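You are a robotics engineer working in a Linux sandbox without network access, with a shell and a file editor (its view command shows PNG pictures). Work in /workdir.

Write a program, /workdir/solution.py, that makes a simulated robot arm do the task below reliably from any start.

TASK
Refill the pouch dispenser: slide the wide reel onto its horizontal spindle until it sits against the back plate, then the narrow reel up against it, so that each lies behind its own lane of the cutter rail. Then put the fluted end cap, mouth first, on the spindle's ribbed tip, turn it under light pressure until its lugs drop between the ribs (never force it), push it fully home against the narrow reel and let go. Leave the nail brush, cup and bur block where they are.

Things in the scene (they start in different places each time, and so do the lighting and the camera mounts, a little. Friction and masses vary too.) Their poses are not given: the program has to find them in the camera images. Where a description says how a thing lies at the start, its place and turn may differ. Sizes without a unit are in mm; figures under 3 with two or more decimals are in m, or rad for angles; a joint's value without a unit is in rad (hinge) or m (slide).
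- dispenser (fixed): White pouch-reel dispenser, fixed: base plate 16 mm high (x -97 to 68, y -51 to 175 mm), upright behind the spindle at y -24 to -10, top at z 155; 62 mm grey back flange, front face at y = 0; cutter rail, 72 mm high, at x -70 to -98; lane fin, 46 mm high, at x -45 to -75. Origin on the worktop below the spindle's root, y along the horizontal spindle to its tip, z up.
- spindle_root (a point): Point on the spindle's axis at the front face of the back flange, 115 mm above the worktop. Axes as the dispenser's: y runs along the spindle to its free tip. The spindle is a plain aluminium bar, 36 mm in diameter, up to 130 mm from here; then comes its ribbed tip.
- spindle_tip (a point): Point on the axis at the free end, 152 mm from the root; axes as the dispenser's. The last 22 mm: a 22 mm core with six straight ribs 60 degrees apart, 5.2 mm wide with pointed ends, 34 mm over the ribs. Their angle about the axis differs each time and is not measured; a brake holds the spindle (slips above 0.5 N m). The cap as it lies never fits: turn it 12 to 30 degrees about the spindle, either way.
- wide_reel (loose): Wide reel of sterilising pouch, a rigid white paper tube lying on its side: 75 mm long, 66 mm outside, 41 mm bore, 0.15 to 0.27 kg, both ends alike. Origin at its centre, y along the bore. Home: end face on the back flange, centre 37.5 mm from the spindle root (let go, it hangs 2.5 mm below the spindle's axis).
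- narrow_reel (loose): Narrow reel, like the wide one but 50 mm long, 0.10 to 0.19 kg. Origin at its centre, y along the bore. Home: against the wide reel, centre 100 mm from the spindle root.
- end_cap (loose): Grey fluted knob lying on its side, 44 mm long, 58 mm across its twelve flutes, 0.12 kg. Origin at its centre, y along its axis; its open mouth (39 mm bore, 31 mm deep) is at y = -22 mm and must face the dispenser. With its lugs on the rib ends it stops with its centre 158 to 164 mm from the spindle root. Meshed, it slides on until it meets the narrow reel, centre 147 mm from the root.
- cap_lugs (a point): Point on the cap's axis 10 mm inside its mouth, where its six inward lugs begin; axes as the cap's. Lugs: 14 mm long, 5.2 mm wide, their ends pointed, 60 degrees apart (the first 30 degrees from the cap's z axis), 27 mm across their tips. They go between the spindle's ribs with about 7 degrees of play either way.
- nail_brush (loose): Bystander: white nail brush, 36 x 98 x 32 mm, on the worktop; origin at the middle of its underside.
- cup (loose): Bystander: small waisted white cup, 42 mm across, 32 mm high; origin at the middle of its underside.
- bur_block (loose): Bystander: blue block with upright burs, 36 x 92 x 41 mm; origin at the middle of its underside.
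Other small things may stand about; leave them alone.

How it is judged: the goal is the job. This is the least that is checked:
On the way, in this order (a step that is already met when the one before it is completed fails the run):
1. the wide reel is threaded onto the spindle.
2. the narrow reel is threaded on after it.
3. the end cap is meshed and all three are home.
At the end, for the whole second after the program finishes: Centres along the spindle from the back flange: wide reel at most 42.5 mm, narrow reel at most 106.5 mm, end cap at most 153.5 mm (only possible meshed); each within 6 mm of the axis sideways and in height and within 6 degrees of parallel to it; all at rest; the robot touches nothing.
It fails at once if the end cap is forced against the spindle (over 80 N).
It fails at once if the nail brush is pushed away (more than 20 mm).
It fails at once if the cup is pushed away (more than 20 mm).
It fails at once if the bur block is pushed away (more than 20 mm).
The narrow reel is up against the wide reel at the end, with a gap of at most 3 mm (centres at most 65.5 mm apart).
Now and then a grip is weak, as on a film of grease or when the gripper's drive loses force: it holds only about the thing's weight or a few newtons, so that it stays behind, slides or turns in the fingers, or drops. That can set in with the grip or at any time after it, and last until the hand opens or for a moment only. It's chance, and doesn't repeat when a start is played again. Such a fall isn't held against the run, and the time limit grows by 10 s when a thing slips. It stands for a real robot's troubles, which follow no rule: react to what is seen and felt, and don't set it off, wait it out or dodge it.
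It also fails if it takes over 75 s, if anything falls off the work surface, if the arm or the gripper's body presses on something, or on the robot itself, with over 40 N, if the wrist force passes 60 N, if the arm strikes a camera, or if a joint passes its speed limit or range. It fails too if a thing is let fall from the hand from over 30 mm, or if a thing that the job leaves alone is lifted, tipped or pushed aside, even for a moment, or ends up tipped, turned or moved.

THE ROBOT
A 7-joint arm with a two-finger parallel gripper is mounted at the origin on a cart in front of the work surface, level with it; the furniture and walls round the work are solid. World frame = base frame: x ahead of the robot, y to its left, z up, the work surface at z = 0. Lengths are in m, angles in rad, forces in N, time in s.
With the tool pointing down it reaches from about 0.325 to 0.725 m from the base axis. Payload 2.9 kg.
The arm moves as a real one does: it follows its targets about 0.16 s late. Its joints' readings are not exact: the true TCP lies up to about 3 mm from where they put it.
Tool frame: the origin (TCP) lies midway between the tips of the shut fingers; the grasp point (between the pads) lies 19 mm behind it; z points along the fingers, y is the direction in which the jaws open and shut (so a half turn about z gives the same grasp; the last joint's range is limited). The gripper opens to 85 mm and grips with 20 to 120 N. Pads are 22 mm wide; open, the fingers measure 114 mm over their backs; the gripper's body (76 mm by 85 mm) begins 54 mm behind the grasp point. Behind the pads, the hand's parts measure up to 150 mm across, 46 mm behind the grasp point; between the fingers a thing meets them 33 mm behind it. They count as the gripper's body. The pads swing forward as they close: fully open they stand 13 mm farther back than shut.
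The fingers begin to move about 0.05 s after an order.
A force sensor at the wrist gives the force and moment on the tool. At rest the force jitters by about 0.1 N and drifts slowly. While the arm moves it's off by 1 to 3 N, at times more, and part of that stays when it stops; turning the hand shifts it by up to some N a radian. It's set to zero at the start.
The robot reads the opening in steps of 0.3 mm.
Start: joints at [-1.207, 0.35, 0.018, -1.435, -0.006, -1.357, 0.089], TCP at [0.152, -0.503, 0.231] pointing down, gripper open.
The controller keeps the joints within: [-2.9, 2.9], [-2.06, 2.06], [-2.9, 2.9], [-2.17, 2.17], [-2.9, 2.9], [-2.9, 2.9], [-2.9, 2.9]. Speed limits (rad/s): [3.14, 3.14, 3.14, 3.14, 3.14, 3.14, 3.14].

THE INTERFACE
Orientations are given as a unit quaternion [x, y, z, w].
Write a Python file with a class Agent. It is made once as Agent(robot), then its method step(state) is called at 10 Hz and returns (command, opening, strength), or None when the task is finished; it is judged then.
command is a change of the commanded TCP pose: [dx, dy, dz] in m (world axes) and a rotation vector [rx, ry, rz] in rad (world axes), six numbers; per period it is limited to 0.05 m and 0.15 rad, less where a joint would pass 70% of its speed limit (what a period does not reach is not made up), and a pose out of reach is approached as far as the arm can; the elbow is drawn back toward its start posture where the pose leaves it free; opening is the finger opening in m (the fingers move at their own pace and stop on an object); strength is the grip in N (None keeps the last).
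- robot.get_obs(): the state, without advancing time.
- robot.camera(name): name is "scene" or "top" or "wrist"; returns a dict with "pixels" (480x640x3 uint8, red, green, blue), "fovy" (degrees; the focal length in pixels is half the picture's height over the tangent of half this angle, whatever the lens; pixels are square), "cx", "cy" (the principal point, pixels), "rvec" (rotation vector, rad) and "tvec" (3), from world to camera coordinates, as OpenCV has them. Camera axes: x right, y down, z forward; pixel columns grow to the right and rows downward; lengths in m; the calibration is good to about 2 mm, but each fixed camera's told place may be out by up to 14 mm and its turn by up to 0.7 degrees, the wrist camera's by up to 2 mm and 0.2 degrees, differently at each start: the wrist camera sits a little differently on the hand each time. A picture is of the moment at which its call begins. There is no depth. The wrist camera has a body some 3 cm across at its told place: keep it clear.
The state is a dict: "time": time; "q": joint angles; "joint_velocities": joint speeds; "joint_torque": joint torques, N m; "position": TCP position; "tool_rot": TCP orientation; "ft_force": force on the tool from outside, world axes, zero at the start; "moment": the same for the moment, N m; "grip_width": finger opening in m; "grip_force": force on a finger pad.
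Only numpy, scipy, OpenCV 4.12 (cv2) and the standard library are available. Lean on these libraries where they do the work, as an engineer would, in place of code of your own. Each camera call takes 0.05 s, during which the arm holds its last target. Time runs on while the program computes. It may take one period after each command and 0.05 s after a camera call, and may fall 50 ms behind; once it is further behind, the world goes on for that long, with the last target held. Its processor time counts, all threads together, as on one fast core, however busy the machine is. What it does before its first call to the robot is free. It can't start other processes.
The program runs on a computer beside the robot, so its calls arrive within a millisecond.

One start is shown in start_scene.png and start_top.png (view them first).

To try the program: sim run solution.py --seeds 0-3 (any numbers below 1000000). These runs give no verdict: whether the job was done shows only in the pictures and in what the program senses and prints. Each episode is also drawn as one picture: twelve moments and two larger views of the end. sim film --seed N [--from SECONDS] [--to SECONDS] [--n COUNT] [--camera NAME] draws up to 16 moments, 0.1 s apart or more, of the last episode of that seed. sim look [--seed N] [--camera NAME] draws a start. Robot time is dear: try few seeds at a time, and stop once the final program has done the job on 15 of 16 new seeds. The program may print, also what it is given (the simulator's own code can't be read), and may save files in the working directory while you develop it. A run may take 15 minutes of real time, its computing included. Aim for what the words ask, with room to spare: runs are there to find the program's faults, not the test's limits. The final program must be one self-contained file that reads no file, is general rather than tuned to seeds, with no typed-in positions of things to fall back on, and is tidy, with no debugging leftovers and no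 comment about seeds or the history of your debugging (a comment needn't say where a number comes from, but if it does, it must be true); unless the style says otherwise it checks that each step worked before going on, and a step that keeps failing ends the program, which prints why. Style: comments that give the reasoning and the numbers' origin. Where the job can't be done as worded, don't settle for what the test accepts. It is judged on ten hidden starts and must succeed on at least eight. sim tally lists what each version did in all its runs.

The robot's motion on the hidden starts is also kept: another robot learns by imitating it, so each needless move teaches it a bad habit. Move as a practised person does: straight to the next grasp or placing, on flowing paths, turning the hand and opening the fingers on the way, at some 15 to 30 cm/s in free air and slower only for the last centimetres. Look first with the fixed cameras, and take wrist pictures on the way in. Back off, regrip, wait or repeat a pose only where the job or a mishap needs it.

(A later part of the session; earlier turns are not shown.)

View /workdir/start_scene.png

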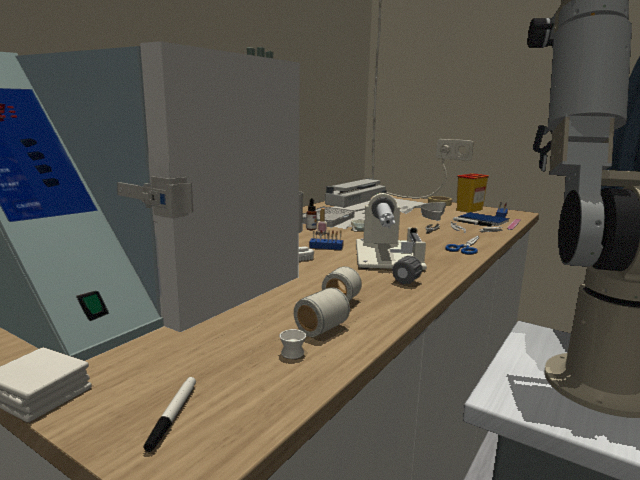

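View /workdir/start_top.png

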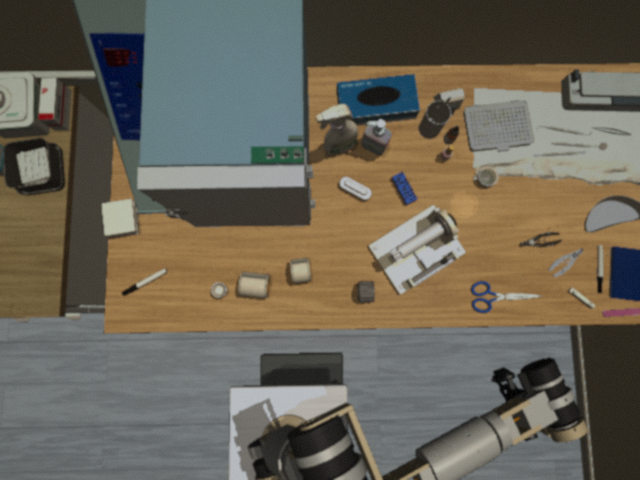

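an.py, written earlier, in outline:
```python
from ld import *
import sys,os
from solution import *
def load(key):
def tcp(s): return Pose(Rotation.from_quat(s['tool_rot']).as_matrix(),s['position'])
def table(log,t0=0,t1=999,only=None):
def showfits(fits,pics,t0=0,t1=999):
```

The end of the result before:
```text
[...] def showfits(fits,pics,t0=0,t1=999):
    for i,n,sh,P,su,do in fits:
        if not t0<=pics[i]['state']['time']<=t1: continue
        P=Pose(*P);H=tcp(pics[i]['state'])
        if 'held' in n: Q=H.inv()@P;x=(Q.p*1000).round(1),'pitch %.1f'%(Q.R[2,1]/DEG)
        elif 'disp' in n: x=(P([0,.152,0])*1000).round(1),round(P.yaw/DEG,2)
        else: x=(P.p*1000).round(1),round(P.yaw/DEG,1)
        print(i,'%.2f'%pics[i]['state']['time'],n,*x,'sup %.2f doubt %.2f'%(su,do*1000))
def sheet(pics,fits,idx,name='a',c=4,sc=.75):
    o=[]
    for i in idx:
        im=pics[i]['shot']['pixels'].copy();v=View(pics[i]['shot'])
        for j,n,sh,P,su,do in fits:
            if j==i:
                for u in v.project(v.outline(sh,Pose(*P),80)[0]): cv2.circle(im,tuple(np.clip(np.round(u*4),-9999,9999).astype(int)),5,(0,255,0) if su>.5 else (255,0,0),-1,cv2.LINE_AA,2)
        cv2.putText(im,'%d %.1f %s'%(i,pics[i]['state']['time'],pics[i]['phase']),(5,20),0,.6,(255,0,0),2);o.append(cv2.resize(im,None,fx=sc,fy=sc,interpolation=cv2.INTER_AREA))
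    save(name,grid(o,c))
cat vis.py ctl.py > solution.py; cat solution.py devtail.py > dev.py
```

```bash
cd /workdir && grep -n "def push" ctl.py; sed -n 314,350p ctl.py; python -c "
from an import *
log,fits,pics=load(1763872)
showfits(fits,pics,24,40)
for i,p in enumerate(pics):
    if 24<p['state']['time']<40: print(i,round(p['state']['time'],1),p['phase'],end=' | ')
" | cut -c1-3000 | tail -90
```

View /workdir/pics/film_43_6.png

```text
316:    def push(self, part, nearest, farthest, force):
        self.target = self.hand_at(self.along, self.offset, self.roll)

    def push(self, part, nearest, farthest, force):
        """Slide toward a stop that is expected between two depths, and creep up to it.

        True once it answers with `force`; False if the hand passes it and feels none.
        """
        pace, caught = max(np.linalg.norm(self.velocity), .01), 0
        while self.depth() > nearest - .004:
            resistance, near = self.feel()[1], self.depth() < farthest + .003
            if near and resistance > force:
                return True
            if not near and resistance > 4:
                # Caught on the tip or on the bar's shoulder.  A flat edge gives no hint
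                # which way to go, so press lightly and circle until the mouth slips on.
                if pace > .02:
                    self.along = self.depth() - .002
                pace = np.clip(.0015 * (6 - resistance), -.015, .01)
                self.offset += self.circling(caught + 1) - self.circling(caught)
                caught += 1
                if caught > 40:
                    raise Mishap(f"the {part.name} is stuck {1000 * self.depth():.0f} mm from the root")
            else:
                entering = self.along - part.length / 2 > SHOULDER - .003
                braking = np.sqrt(2 * .15 * max(0, self.along - farthest)) - .008
                pace = max(.012, min(.05 if entering else .11, pace + .02, braking))
            self.comply(part, pace * .1)
            yield
        return False

    @staticmethod
    def circling(periods):
        """A spiral of 1.2 s a turn.  It grows to 4 mm, half of which the joints' friction eats."""
        angle = periods * np.pi / 6
        return min(.0003 * periods, .004) * np.array([np.cos(angle), np.sin(angle)])

    def mesh(self):
37 27.34 find_fallen [384.8 -94.6  31.4] 152.2 sup 0.93 doubt 2.29
37 27.34 find_fallen [383.  -99.6  23.7] -0.0 sup 0.36 doubt 3.40
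38 27.39 sight_lying [383.9 -94.8  31.8] -28.5 sup 0.67 doubt 1.55
39 27.54 sight_lying [384.3 -95.2  32.1] -28.2 sup 0.68 doubt 1.57
40 27.69 sight_lying [384.4 -95.6  32.1] -26.7 sup 0.68 doubt 1.56
41 27.84 sight_lying [384.4 -95.8  33.1] -26.4 sup 0.74 doubt 1.45
42 27.99 sight_lying [384.5 -96.2  33.9] -26.5 sup 0.73 doubt 1.51
43 28.14 sight_lying [384.5 -95.7  33.1] -26.2 sup 0.80 doubt 1.33
44 28.29 sight_lying [384.3 -95.3  32.9] -26.5 sup 0.83 doubt 1.24
45 28.44 sight_lying [384.6 -95.3  33.1] -26.4 sup 0.88 doubt 1.22
46 28.59 sight_lying [384.8 -95.5  33.4] -26.3 sup 0.97 doubt 1.09
47 28.74 sight_lying [384.9 -95.6  33.8] -26.5 sup 0.97 doubt 1.03
48 28.89 sight_lying [385.  -95.9  34. ] -26.7 sup 0.97 doubt 0.98
49 29.04 sight_lying [385.2 -96.1  34.2] -26.9 sup 0.97 doubt 0.92
50 29.19 sight_lying [385.3 -96.4  34.2] -26.9 sup 0.97 doubt 0.84
51 29.34 sight_lying [385.1 -96.7  34.3] -26.9 sup 0.98 doubt 0.74
52 29.49 sight_lying [384.9 -97.   34.5] -27.0 sup 0.95 doubt 0.64
53 29.64 sight_lying [384.6 -97.2  34.4] -26.8 sup 0.89 doubt 0.52
54 29.79 sight_lying [384.5 -97.6  34.5] -27.0 sup 0.92 doubt 0.41
55 29.94 sight_lying [384.3 -97.9  34.5] -26.8 sup 0.89 doubt 0.33
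56 30.89 sight_held [-7.7  0.5 -3.8] pitch 0.0 sup 0.29 doubt 0.98
56 30.89 sight_held [-8.3  0.  -2.2] pitch 0.0 sup 0.32 doubt 1.10
56 30.89 sight_held [-9.  -0.5  0.4] pitch 0.0 sup 0.32 doubt 1.26
56 30.89 sight_held [-9.   0.  -2.8] pitch 4.0 sup 0.55 doubt 0.92
56 30.89 sight_held [-7.2  0.3 -1.9] pitch -4.0 sup 0.25 doubt 1.14
57 31.04 sight_held [-8.8 -0.2 -3.1] pitch 4.1 sup 0.55 doubt 0.85
57 31.04 sight_held [-9.5 -0.3 -0.7] pitch 4.1 sup 0.51 doubt 0.98
57 31.04 sight_held [-9.9 -0.6  0.7] pitch 4.1 sup 0.48 doubt 1.13
57 31.04 sight_held [-9.4  0.4 -5.2] pitch 8.3 sup 0.98 doubt 0.52
57 31.04 sight_held [-8.9 -0.7  0.2] pitch 0.1 sup 0.33 doubt 1.21
58 31.29 sight_lying [384.8 -98.6  34.3] -25.5 sup 0.90 doubt 0.42
59 32.34 sight_held [-8.2  0.6 -3.2] pitch 0.0 sup 0.30 doubt 0.92
59 32.34 sight_held [-8.7  0.2 -1.5] pitch 0.0 sup 0.32 doubt 1.23
59 32.34 sight_held [-9.3 -0.3  0.4] pitch 0.0 sup 0.32 doubt 1.16
59 32.34 sight_held [-9.5  0.1 -1.9] pitch 4.0 sup 0.56 doubt 0.86
59 32.34 sight_held [-7.6  0.4 -1.3] pitch -4.0 sup 0.25 doubt 1.31
60 32.49 sight_held [-9.6  0.1 -1.5] pitch 4.1 sup 0.56 doubt 0.86
60 32.49 sight_held [-9.8 -0.2 -0.7] pitch 4.1 sup 0.54 doubt 0.94
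60 32.49 sight_held [-10.3  -0.5   1. ] pitch 4.1 sup 0.47 doubt 0.97
60 32.49 sight_held [-10.    0.5  -3.9] pitch 8.2 sup 0.90 doubt 0.48
60 32.49 sight_held [-9.3 -0.4  0.5] pitch 0.1 sup 0.34 doubt 1.12
61 32.74 sight_lying [380.8 -96.6  34.3] -24.1 sup 0.84 doubt 0.42
62 33.79 sight_held [-7.3  0.3 -5. ] pitch 0.0 sup 0.29 doubt 1.10
62 33.79 sight_held [-8.  -0.5 -2.8] pitch 0.0 sup 0.28 doubt 0.90
62 33.79 sight_held [-8.6 -0.9 -0.6] pitch 0.0 sup 0.27 doubt 1.35
62 33.79 sight_held [-8.6 -0.5 -3.5] pitch 4.0 sup 0.52 doubt 0.89
62 33.79 sight_held [-6.8 -0.2 -2.8] pitch -4.0 sup 0.23 doubt 0.90
63 33.94 sight_held [-8.7 -0.4 -3.2] pitch 4.1 sup 0.54 doubt 0.90
63 33.94 sight_held [-9.3 -0.8 -1.2] pitch 4.1 sup 0.52 doubt 1.02
63 33.94 sight_held [-9.6 -1.1  0.1] pitch 4.0 sup 0.51 doubt 1.12
63 33.94 sight_held [-9.3  0.1 -4.8] pitch 8.2 sup 0.81 doubt 0.66
63 33.94 sight_held [-8.5 -1.  -0.7] pitch 0.0 sup 0.28 doubt 1.23
64 34.19 sight_lying [376.6 -95.4  34.3] -24.3 sup 0.84 doubt 0.41
65 35.14 sight_held [-7.7  0.3 -4.4] pitch 0.0 sup 0.29 doubt 0.94
65 35.14 sight_held [-8.3 -0.4 -2.5] pitch 0.0 sup 0.29 doubt 0.92
65 35.14 sight_held [-9.2 -0.6  0.3] pitch 0.0 sup 0.30 doubt 1.26
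65 35.14 sight_held [-9.  -0.4 -3.1] pitch 4.0 sup 0.53 doubt 0.88
65 35.14 sight_held [-7.2 -0.2 -2.4] pitch -4.0 sup 0.23 doubt 0.90
66 35.29 sight_held [-9.  -0.4 -3.2] pitch 4.1 sup 0.53 doubt 0.94
66 35.29 sight_held [-9.6 -0.7 -1.1] pitch 4.1 sup 0.54 doubt 1.04
66 35.29 sight_held [-10.4  -1.    1.8] pitch 4.1 sup 0.55 doubt 1.44
66 35.29 sight_held [-9.6  0.2 -4.9] pitch 8.3 sup 0.87 doubt 0.64
66 35.29 sight_held [-9.  -0.8 -0.2] pitch 0.0 sup 0.28 doubt 1.25
37 27.3 load/recover/search_for/wrist_look | 38 27.4 load/pick/travel/watch/wrist_look | 39 27.5 load/pick/travel/watch/wrist_look | 40 27.7 load/pick/travel/watch/wrist_look | 41 27.8 load/pick/travel/watch/wrist_look | 42 28.0 load/pick/travel/watch/wrist_look | 43 28.1 load/pick/travel/watch/wrist_look | 44 28.3 load/pick/travel/watch/wrist_look | 45 28.4 load/pick/travel/watch/wrist_look | 46 28.6 load/pick/travel/watch/wrist_look | 47 28.7 load/pick/travel/watch/wrist_look | 48 28.9 load/pick/travel/watch/wrist_look | 49 29.0 load/pick/travel/watch/wrist_look | 50 29.2 load/pick/travel/watch/wrist_look | 51 29.3 load/pick/travel/watch/wrist_look | 52 29.5 load/pick/travel/watch/wrist_look | 53 29.6 load/pick/travel/watch/wrist_look | 54 29.8 load/pick/travel/watch/wrist_look | 55 29.9 load/pick/travel/watch/wrist_look | 56 30.9 load/carry/travel/watch/wrist_look | 57 31.0 load/carry/travel/watch/wrist_look | 58 31.3 load/recover/wrist_look | 59 32.3 load/carry/travel/watch/wrist_look | 60 32.5 load/carry/travel/watch/wrist_look | 61 32.7 load/recover/wrist_look | 62 33.8 load/carry/travel/watch/wrist_look | 63 33.9 load/carry/travel/watch/wrist_look | 64 34.2 load/recover/wrist_look | 65 35.1 load/carry/travel/watch/wrist_look | 66 35.3 load/carry/travel/watch/wrist_look | 67 35.3  | 68 35.3  | 69 35.3  |
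```

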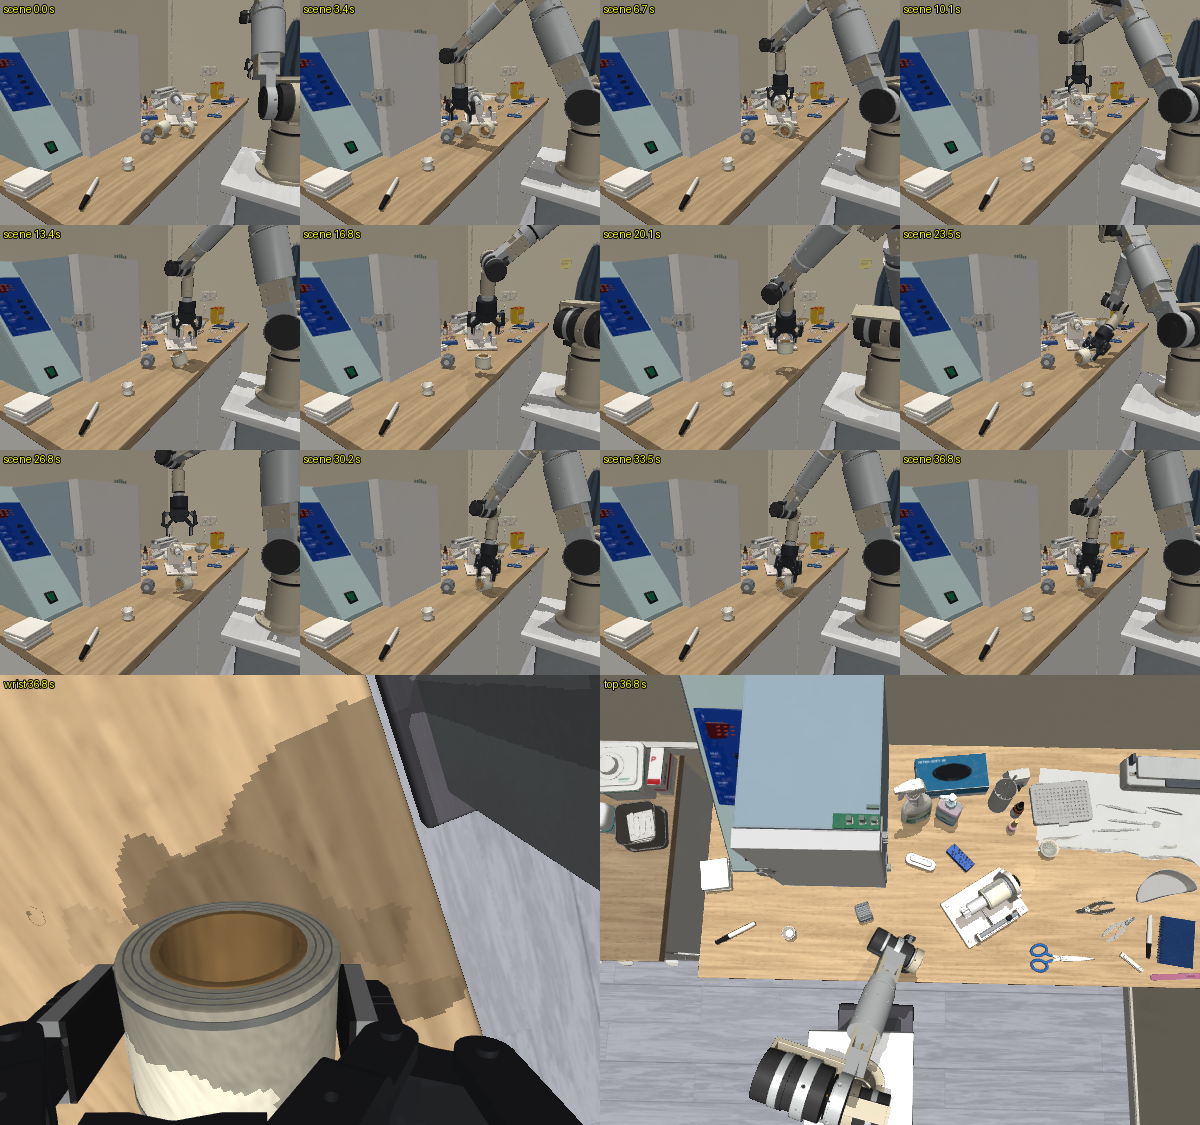

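```bash
cd /workdir && python -c "
from an import *
for key in (1763872,1797856):
  log,fits,pics=load(key)
  for i,n,sh,P,su,do in fits:
    if n=='find_fallen': P=Pose(*P);print(i,(P.p*1000).round(1),'yaw %.0f slope %.1f roll %.1f sup %.2f'%(P.yaw/DEG,np.arcsin(P.R[2,1])/DEG,np.arcsin(P.R[2,0])/DEG,su))
  for l in log:
    if 'close_on' in l['phase'] and l['st']['time']>25: H=tcp(l['st']);print(round(l['st']['time'],2),(H.p*1000).round(1),(coordinates(H)[3:]/DEG).round(1),(l['sent'][1]*1000).round(1),l['st']['grip_width'],np.round(l['st']['ft_force'],1))
" | head -90;  python -c "
from an import *
log,fits,pics=load(1763872)
sheet(pics,fits,[37,46,55,56,57,58],c=3)"
```

View /workdir/pics/a.png

```text
36 [380.4 -81.7  32.9] yaw 16 slope -0.0 roll 0.0 sup 0.28
36 [379.5 -78.4  24.1] yaw 0 slope 89.8 roll 0.2 sup 0.95
37 [384.8 -94.6  31.4] yaw 152 slope -0.0 roll 0.0 sup 0.93
37 [383.  -99.6  23.7] yaw -0 slope 85.4 roll -4.6 sup 0.36
30.19 [ 385.4 -107.7   33.3] [-115.9    8.9   -0.5] [384.3 -97.9  19.5] 0.084942 [-0.3  0.4 -0.7]
30.29 [ 385.  -107.5   29.7] [-115.9    8.9   -0.5] [384.3 -97.9  19.5] 0.084942 [-0.1 -0.1  0.2]
30.39 [ 384.8 -107.4   28.2] [-115.9    8.9   -0.5] [384.3 -97.9  19.5] 0.084942 [-0.2 -0.3  0. ]
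30.49 [ 384.7 -107.3   27.7] [-115.9    8.9   -0.6] [384.3 -97.9  19.5] 0.084942 [-0.1 -0.1  0.2]
30.59 [ 384.6 -107.2   27.4] [-115.9    9.    -0.6] [384.3 -97.9  19.5] 0.084942 [-0.   0.   0.1]
30.69 [ 384.5 -107.1   27.3] [-115.9    9.    -0.6] [384.3 -97.9  19.5] 0.07929900000000001 [-0.   0.1  0. ]
30.79 [ 384.1 -107.    27.1] [-115.9    9.    -0.6] [384.3 -97.9  19.5] 0.065934 [-2.4  0.6  2.7]
31.64 [ 385.8 -107.8   31.3] [-114.7    8.9   -0.3] [384.8 -98.6  19.3] 0.084942 [-0.2  0.1 -0.2]
31.74 [ 386.1 -108.1   29.4] [-114.5    8.9   -0.4] [384.8 -98.6  19.3] 0.084942 [-0.2  0.  -0.1]
31.84 [ 386.  -108.3   28.5] [-114.4    8.9   -0.4] [384.8 -98.6  19.3] 0.084942 [-0.  -0.1 -0.1]
31.94 [ 386.  -108.4   28. ] [-114.5    8.9   -0.4] [384.8 -98.6  19.3] 0.084942 [-0.4  0.2 -0.1]
32.04 [ 386.  -108.3   27.7] [-114.5    8.9   -0.5] [384.8 -98.6  19.3] 0.084942 [-0.2  0.2  0. ]
32.14 [ 386.  -108.2   27.6] [-114.5    8.9   -0.5] [384.8 -98.6  19.3] 0.07929900000000001 [-0.3  0.2  0.1]
32.24 [ 384.8 -107.6   27.4] [-114.6    8.9   -0.7] [384.8 -98.6  19.3] 0.065934 [-1.9  0.2  3. ]
33.09 [ 383.9 -108.    32.1] [-113.4    8.9   -0.2] [380.8 -96.6  19.3] 0.084942 [ 0.2  0.  -0. ]
33.19 [ 382.6 -107.2   29.7] [-113.1    8.8   -0.3] [380.8 -96.6  19.3] 0.084942 [-0.4  0.3 -0. ]
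33.29 [ 381.9 -106.5   28.4] [-113.1    8.9   -0.4] [380.8 -96.6  19.3] 0.084942 [-0.2  0.2  0.3]
33.39 [ 381.5 -106.    27.7] [-113.1    8.9   -0.5] [380.8 -96.6  19.3] 0.084942 [-0.  -0.   0.1]
33.49 [ 381.2 -105.8   27.3] [-113.1    8.9   -0.5] [380.8 -96.6  19.3] 0.084942 [0.2 0.  0.3]
33.59 [ 381.1 -105.7   27.1] [-113.1    8.9   -0.6] [380.8 -96.6  19.3] 0.07929900000000001 [-0.  -0.1  0.4]
33.69 [ 381.1 -105.6   27. ] [-113.1    9.    -0.6] [380.8 -96.6  19.3] 0.065934 [ 0.9 -0.4  1.8]
34.44 [ 381.9 -106.4   35.2] [-113.1    8.9   -0.1] [376.6 -95.4  19.3] 0.084942 [0.9 0.3 0.6]
34.54 [ 379.9 -106.    31.8] [-113.2    8.9   -0.2] [376.6 -95.4  19.3] 0.084942 [ 0.1  0.4 -0.1]
34.64 [ 378.6 -105.3   29.5] [-113.3    8.9   -0.3] [376.6 -95.4  19.3] 0.084942 [0.  0.2 0. ]
34.74 [ 377.8 -104.9   28.3] [-113.3    8.9   -0.4] [376.6 -95.4  19.3] 0.084942 [-0.1  0.2  0.2]
34.84 [ 377.4 -104.8   27.7] [-113.4    8.9   -0.5] [376.6 -95.4  19.3] 0.084942 [-0.1  0.2 -0.2]
34.94 [ 377.1 -104.6   27.3] [-113.4    8.9   -0.5] [376.6 -95.4  19.3] 0.07929900000000001 [-0.2  0.1 -0.2]
35.04 [ 376.5 -104.3   27.1] [-113.4    9.    -0.6] [376.6 -95.4  19.3] 0.065934 [-2.7  0.3  4.3]
53 [ 399.8 -212.9   33.3] yaw 45 slope -0.0 roll 0.0 sup 0.38
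53 [ 398.1 -212.6   25.2] yaw 0 slope 89.2 roll 0.8 sup 0.96
54 [ 425.7 -214.8   32. ] yaw 139 slope -0.0 roll -0.0 sup 0.94
54 [ 424.7 -217.3   23.5] yaw -0 slope 88.9 roll -1.1 sup 0.16
32.69 [ 429.8 -223.1   18.6] [-130.7    9.3    0.1] [ 428.4 -218.9   17.2] 0.084942 [0.1 0.4 0.2]
32.79 [ 429.4 -222.8   14. ] [-130.6    9.3    0.1] [ 428.4 -218.9   17.2] 0.084942 [ 0.2 -0.2  0.2]
32.89 [ 429.2 -222.6   12. ] [-130.6    9.4    0. ] [ 428.4 -218.9   17.2] 0.084942 [-0.1 -0.1 -0.1]
32.99 [ 429.2 -222.3   11.1] [-130.7    9.4    0. ] [ 428.4 -218.9   17.2] 0.084942 [-0.4  0.2 -0. ]
33.09 [ 429.2 -221.9   10.7] [-130.7    9.5    0. ] [ 428.4 -218.9   17.2] 0.084942 [-0.1  0.6 -0.1]
33.19 [ 429.2 -221.8   10.5] [-130.7    9.5   -0. ] [ 428.4 -218.9   17.2] 0.07929900000000001 [0.1 0.6 0. ]
33.29 [ 428.7 -221.8   10.2] [-130.6    9.4   -0.1] [ 428.4 -218.9   17.2] 0.065934 [-2.   1.2  1.1]
35.79 [ 423.3 -230.2    4.2] [-128.8    9.4   -0.4] [ 427.2 -226.5   17.9] 0.084942 [-0.2  0.4  0.2]
35.89 [ 423.7 -230.9    5.8] [-128.6    9.4   -0.4] [ 427.2 -226.5   17.9] 0.084942 [0.4 0.3 0.1]
35.99 [ 424.7 -231.5    7.8] [-128.4    9.4   -0.3] [ 427.2 -226.5   17.9] 0.084942 [ 0.1  0.3 -0. ]
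36.09 [ 425.7 -231.     9.2] [-128.2    9.4   -0.2] [ 427.2 -226.5   17.9] 0.084942 [-0.1  0.3  0. ]
36.19 [ 426.5 -230.6   10. ] [-128.     9.4   -0.1] [ 427.2 -226.5   17.9] 0.084942 [-0.2  0.5 -0.2]
36.29 [ 427.  -230.2   10.5] [-127.9    9.3   -0.1] [ 427.2 -226.5   17.9] 0.07929900000000001 [-0.2  0.3 -0. ]
36.39 [ 426.7 -229.5   10.7] [-127.8    9.3   -0.2] [ 427.2 -226.5   17.9] 0.065934 [-2.1  1.6  0.8]
38.89 [ 423.2 -236.7    4.7] [-125.8    9.4   -0.4] [ 426.6 -233.5   17.8] 0.084942 [-0.1  0.   0. ]
38.99 [ 423.8 -236.8    6. ] [-125.7    9.4   -0.4] [ 426.6 -233.5   17.8] 0.084942 [-0.3  0.2  0.1]
39.09 [ 424.7 -237.4    7.7] [-125.6    9.4   -0.3] [ 426.6 -233.5   17.8] 0.084942 [0.2 0.4 0.2]
39.19 [ 425.3 -237.6    9.1] [-125.4    9.4   -0.2] [ 426.6 -233.5   17.8] 0.084942 [-0.2  0.5 -0.1]
39.29 [ 426.  -237.4    9.9] [-125.3    9.4   -0.1] [ 426.6 -233.5   17.8] 0.084942 [-0.1  0.4 -0.1]
39.39 [ 426.4 -237.1   10.4] [-125.2    9.4   -0.1] [ 426.6 -233.5   17.8] 0.07929900000000001 [-0.2  0.3  0.1]
39.49 [ 426.1 -236.6   10.6] [-125.1    9.4   -0.1] [ 426.6 -233.5   17.8] 0.065934 [-2.2  1.6  0.9]
41.99 [ 422.9 -243.4    4.6] [-122.8    9.4   -0.3] [ 425.5 -241.3   17.8] 0.084942 [-0.1  0.4  0.1]
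42.09 [ 423.3 -242.6    5.8] [-122.9    9.5   -0.5] [ 425.5 -241.3   17.8] 0.084942 [-0.4  0.6 -0.4]
42.19 [ 423.4 -242.6    7.3] [-122.7    9.5   -0.5] [ 425.5 -241.3   17.8] 0.084942 [-1.7  1.8 -1. ]
42.29 [ 424.  -242.2    8.3] [-122.9    9.4   -0.5] [ 425.5 -241.3   17.8] 0.084942 [-2.8  2.3 -1.3]
42.39 [ 424.7 -241.8    9.1] [-122.6    9.4   -0.4] [ 425.5 -241.3   17.8] 0.084942 [-4.2  3.  -1.7]
42.49 [ 425.4 -241.8   10.1] [-122.3    9.4   -0.3] [ 425.5 -241.3   17.8] 0.079596 [-6.9  4.8  3.6]
42.59 [ 426.2 -241.8   10.6] [-122.     9.4   -0.1] [ 425.5 -241.3   17.8] 0.065934 [-5.4  4.   2.9]
44.69 [ 420.6 -244.6   13.6] [-119.2    9.5   -0.6] [ 423.9 -244.9   18.6] 0.084942 [-6.5  7.4  2.9]
44.79 [ 420.7 -244.6   12.1] [-118.9    9.5   -0.6] [ 423.9 -244.9   18.6] 0.084942 [-6.3  5.9  3.2]
44.89 [ 420.6 -244.6   11.5] [-118.8    9.5   -0.6] [ 423.9 -244.9   18.6] 0.084942 [-6.4  5.7  2.8]
44.99 [ 420.6 -244.6   11.3] [-118.7    9.5   -0.6] [ 423.9 -244.9   18.6] 0.084942 [-6.3  5.3  3.1]
45.09 [ 420.6 -244.5   11.2] [-118.7    9.6   -0.6] [ 423.9 -244.9   18.6] 0.084942 [-5.8  5.   2. ]
45.19 [ 420.8 -244.7   11.2] [-118.7    9.5   -0.6] [ 423.9 -244.9   18.6] 0.079596 [-5.7  5.2  3.2]
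45.29 [ 421.2 -245.1   11.3] [-118.7    9.5   -0.5] [ 423.9 -244.9   18.6] 0.065934 [-2.5  2.7  6. ]
```

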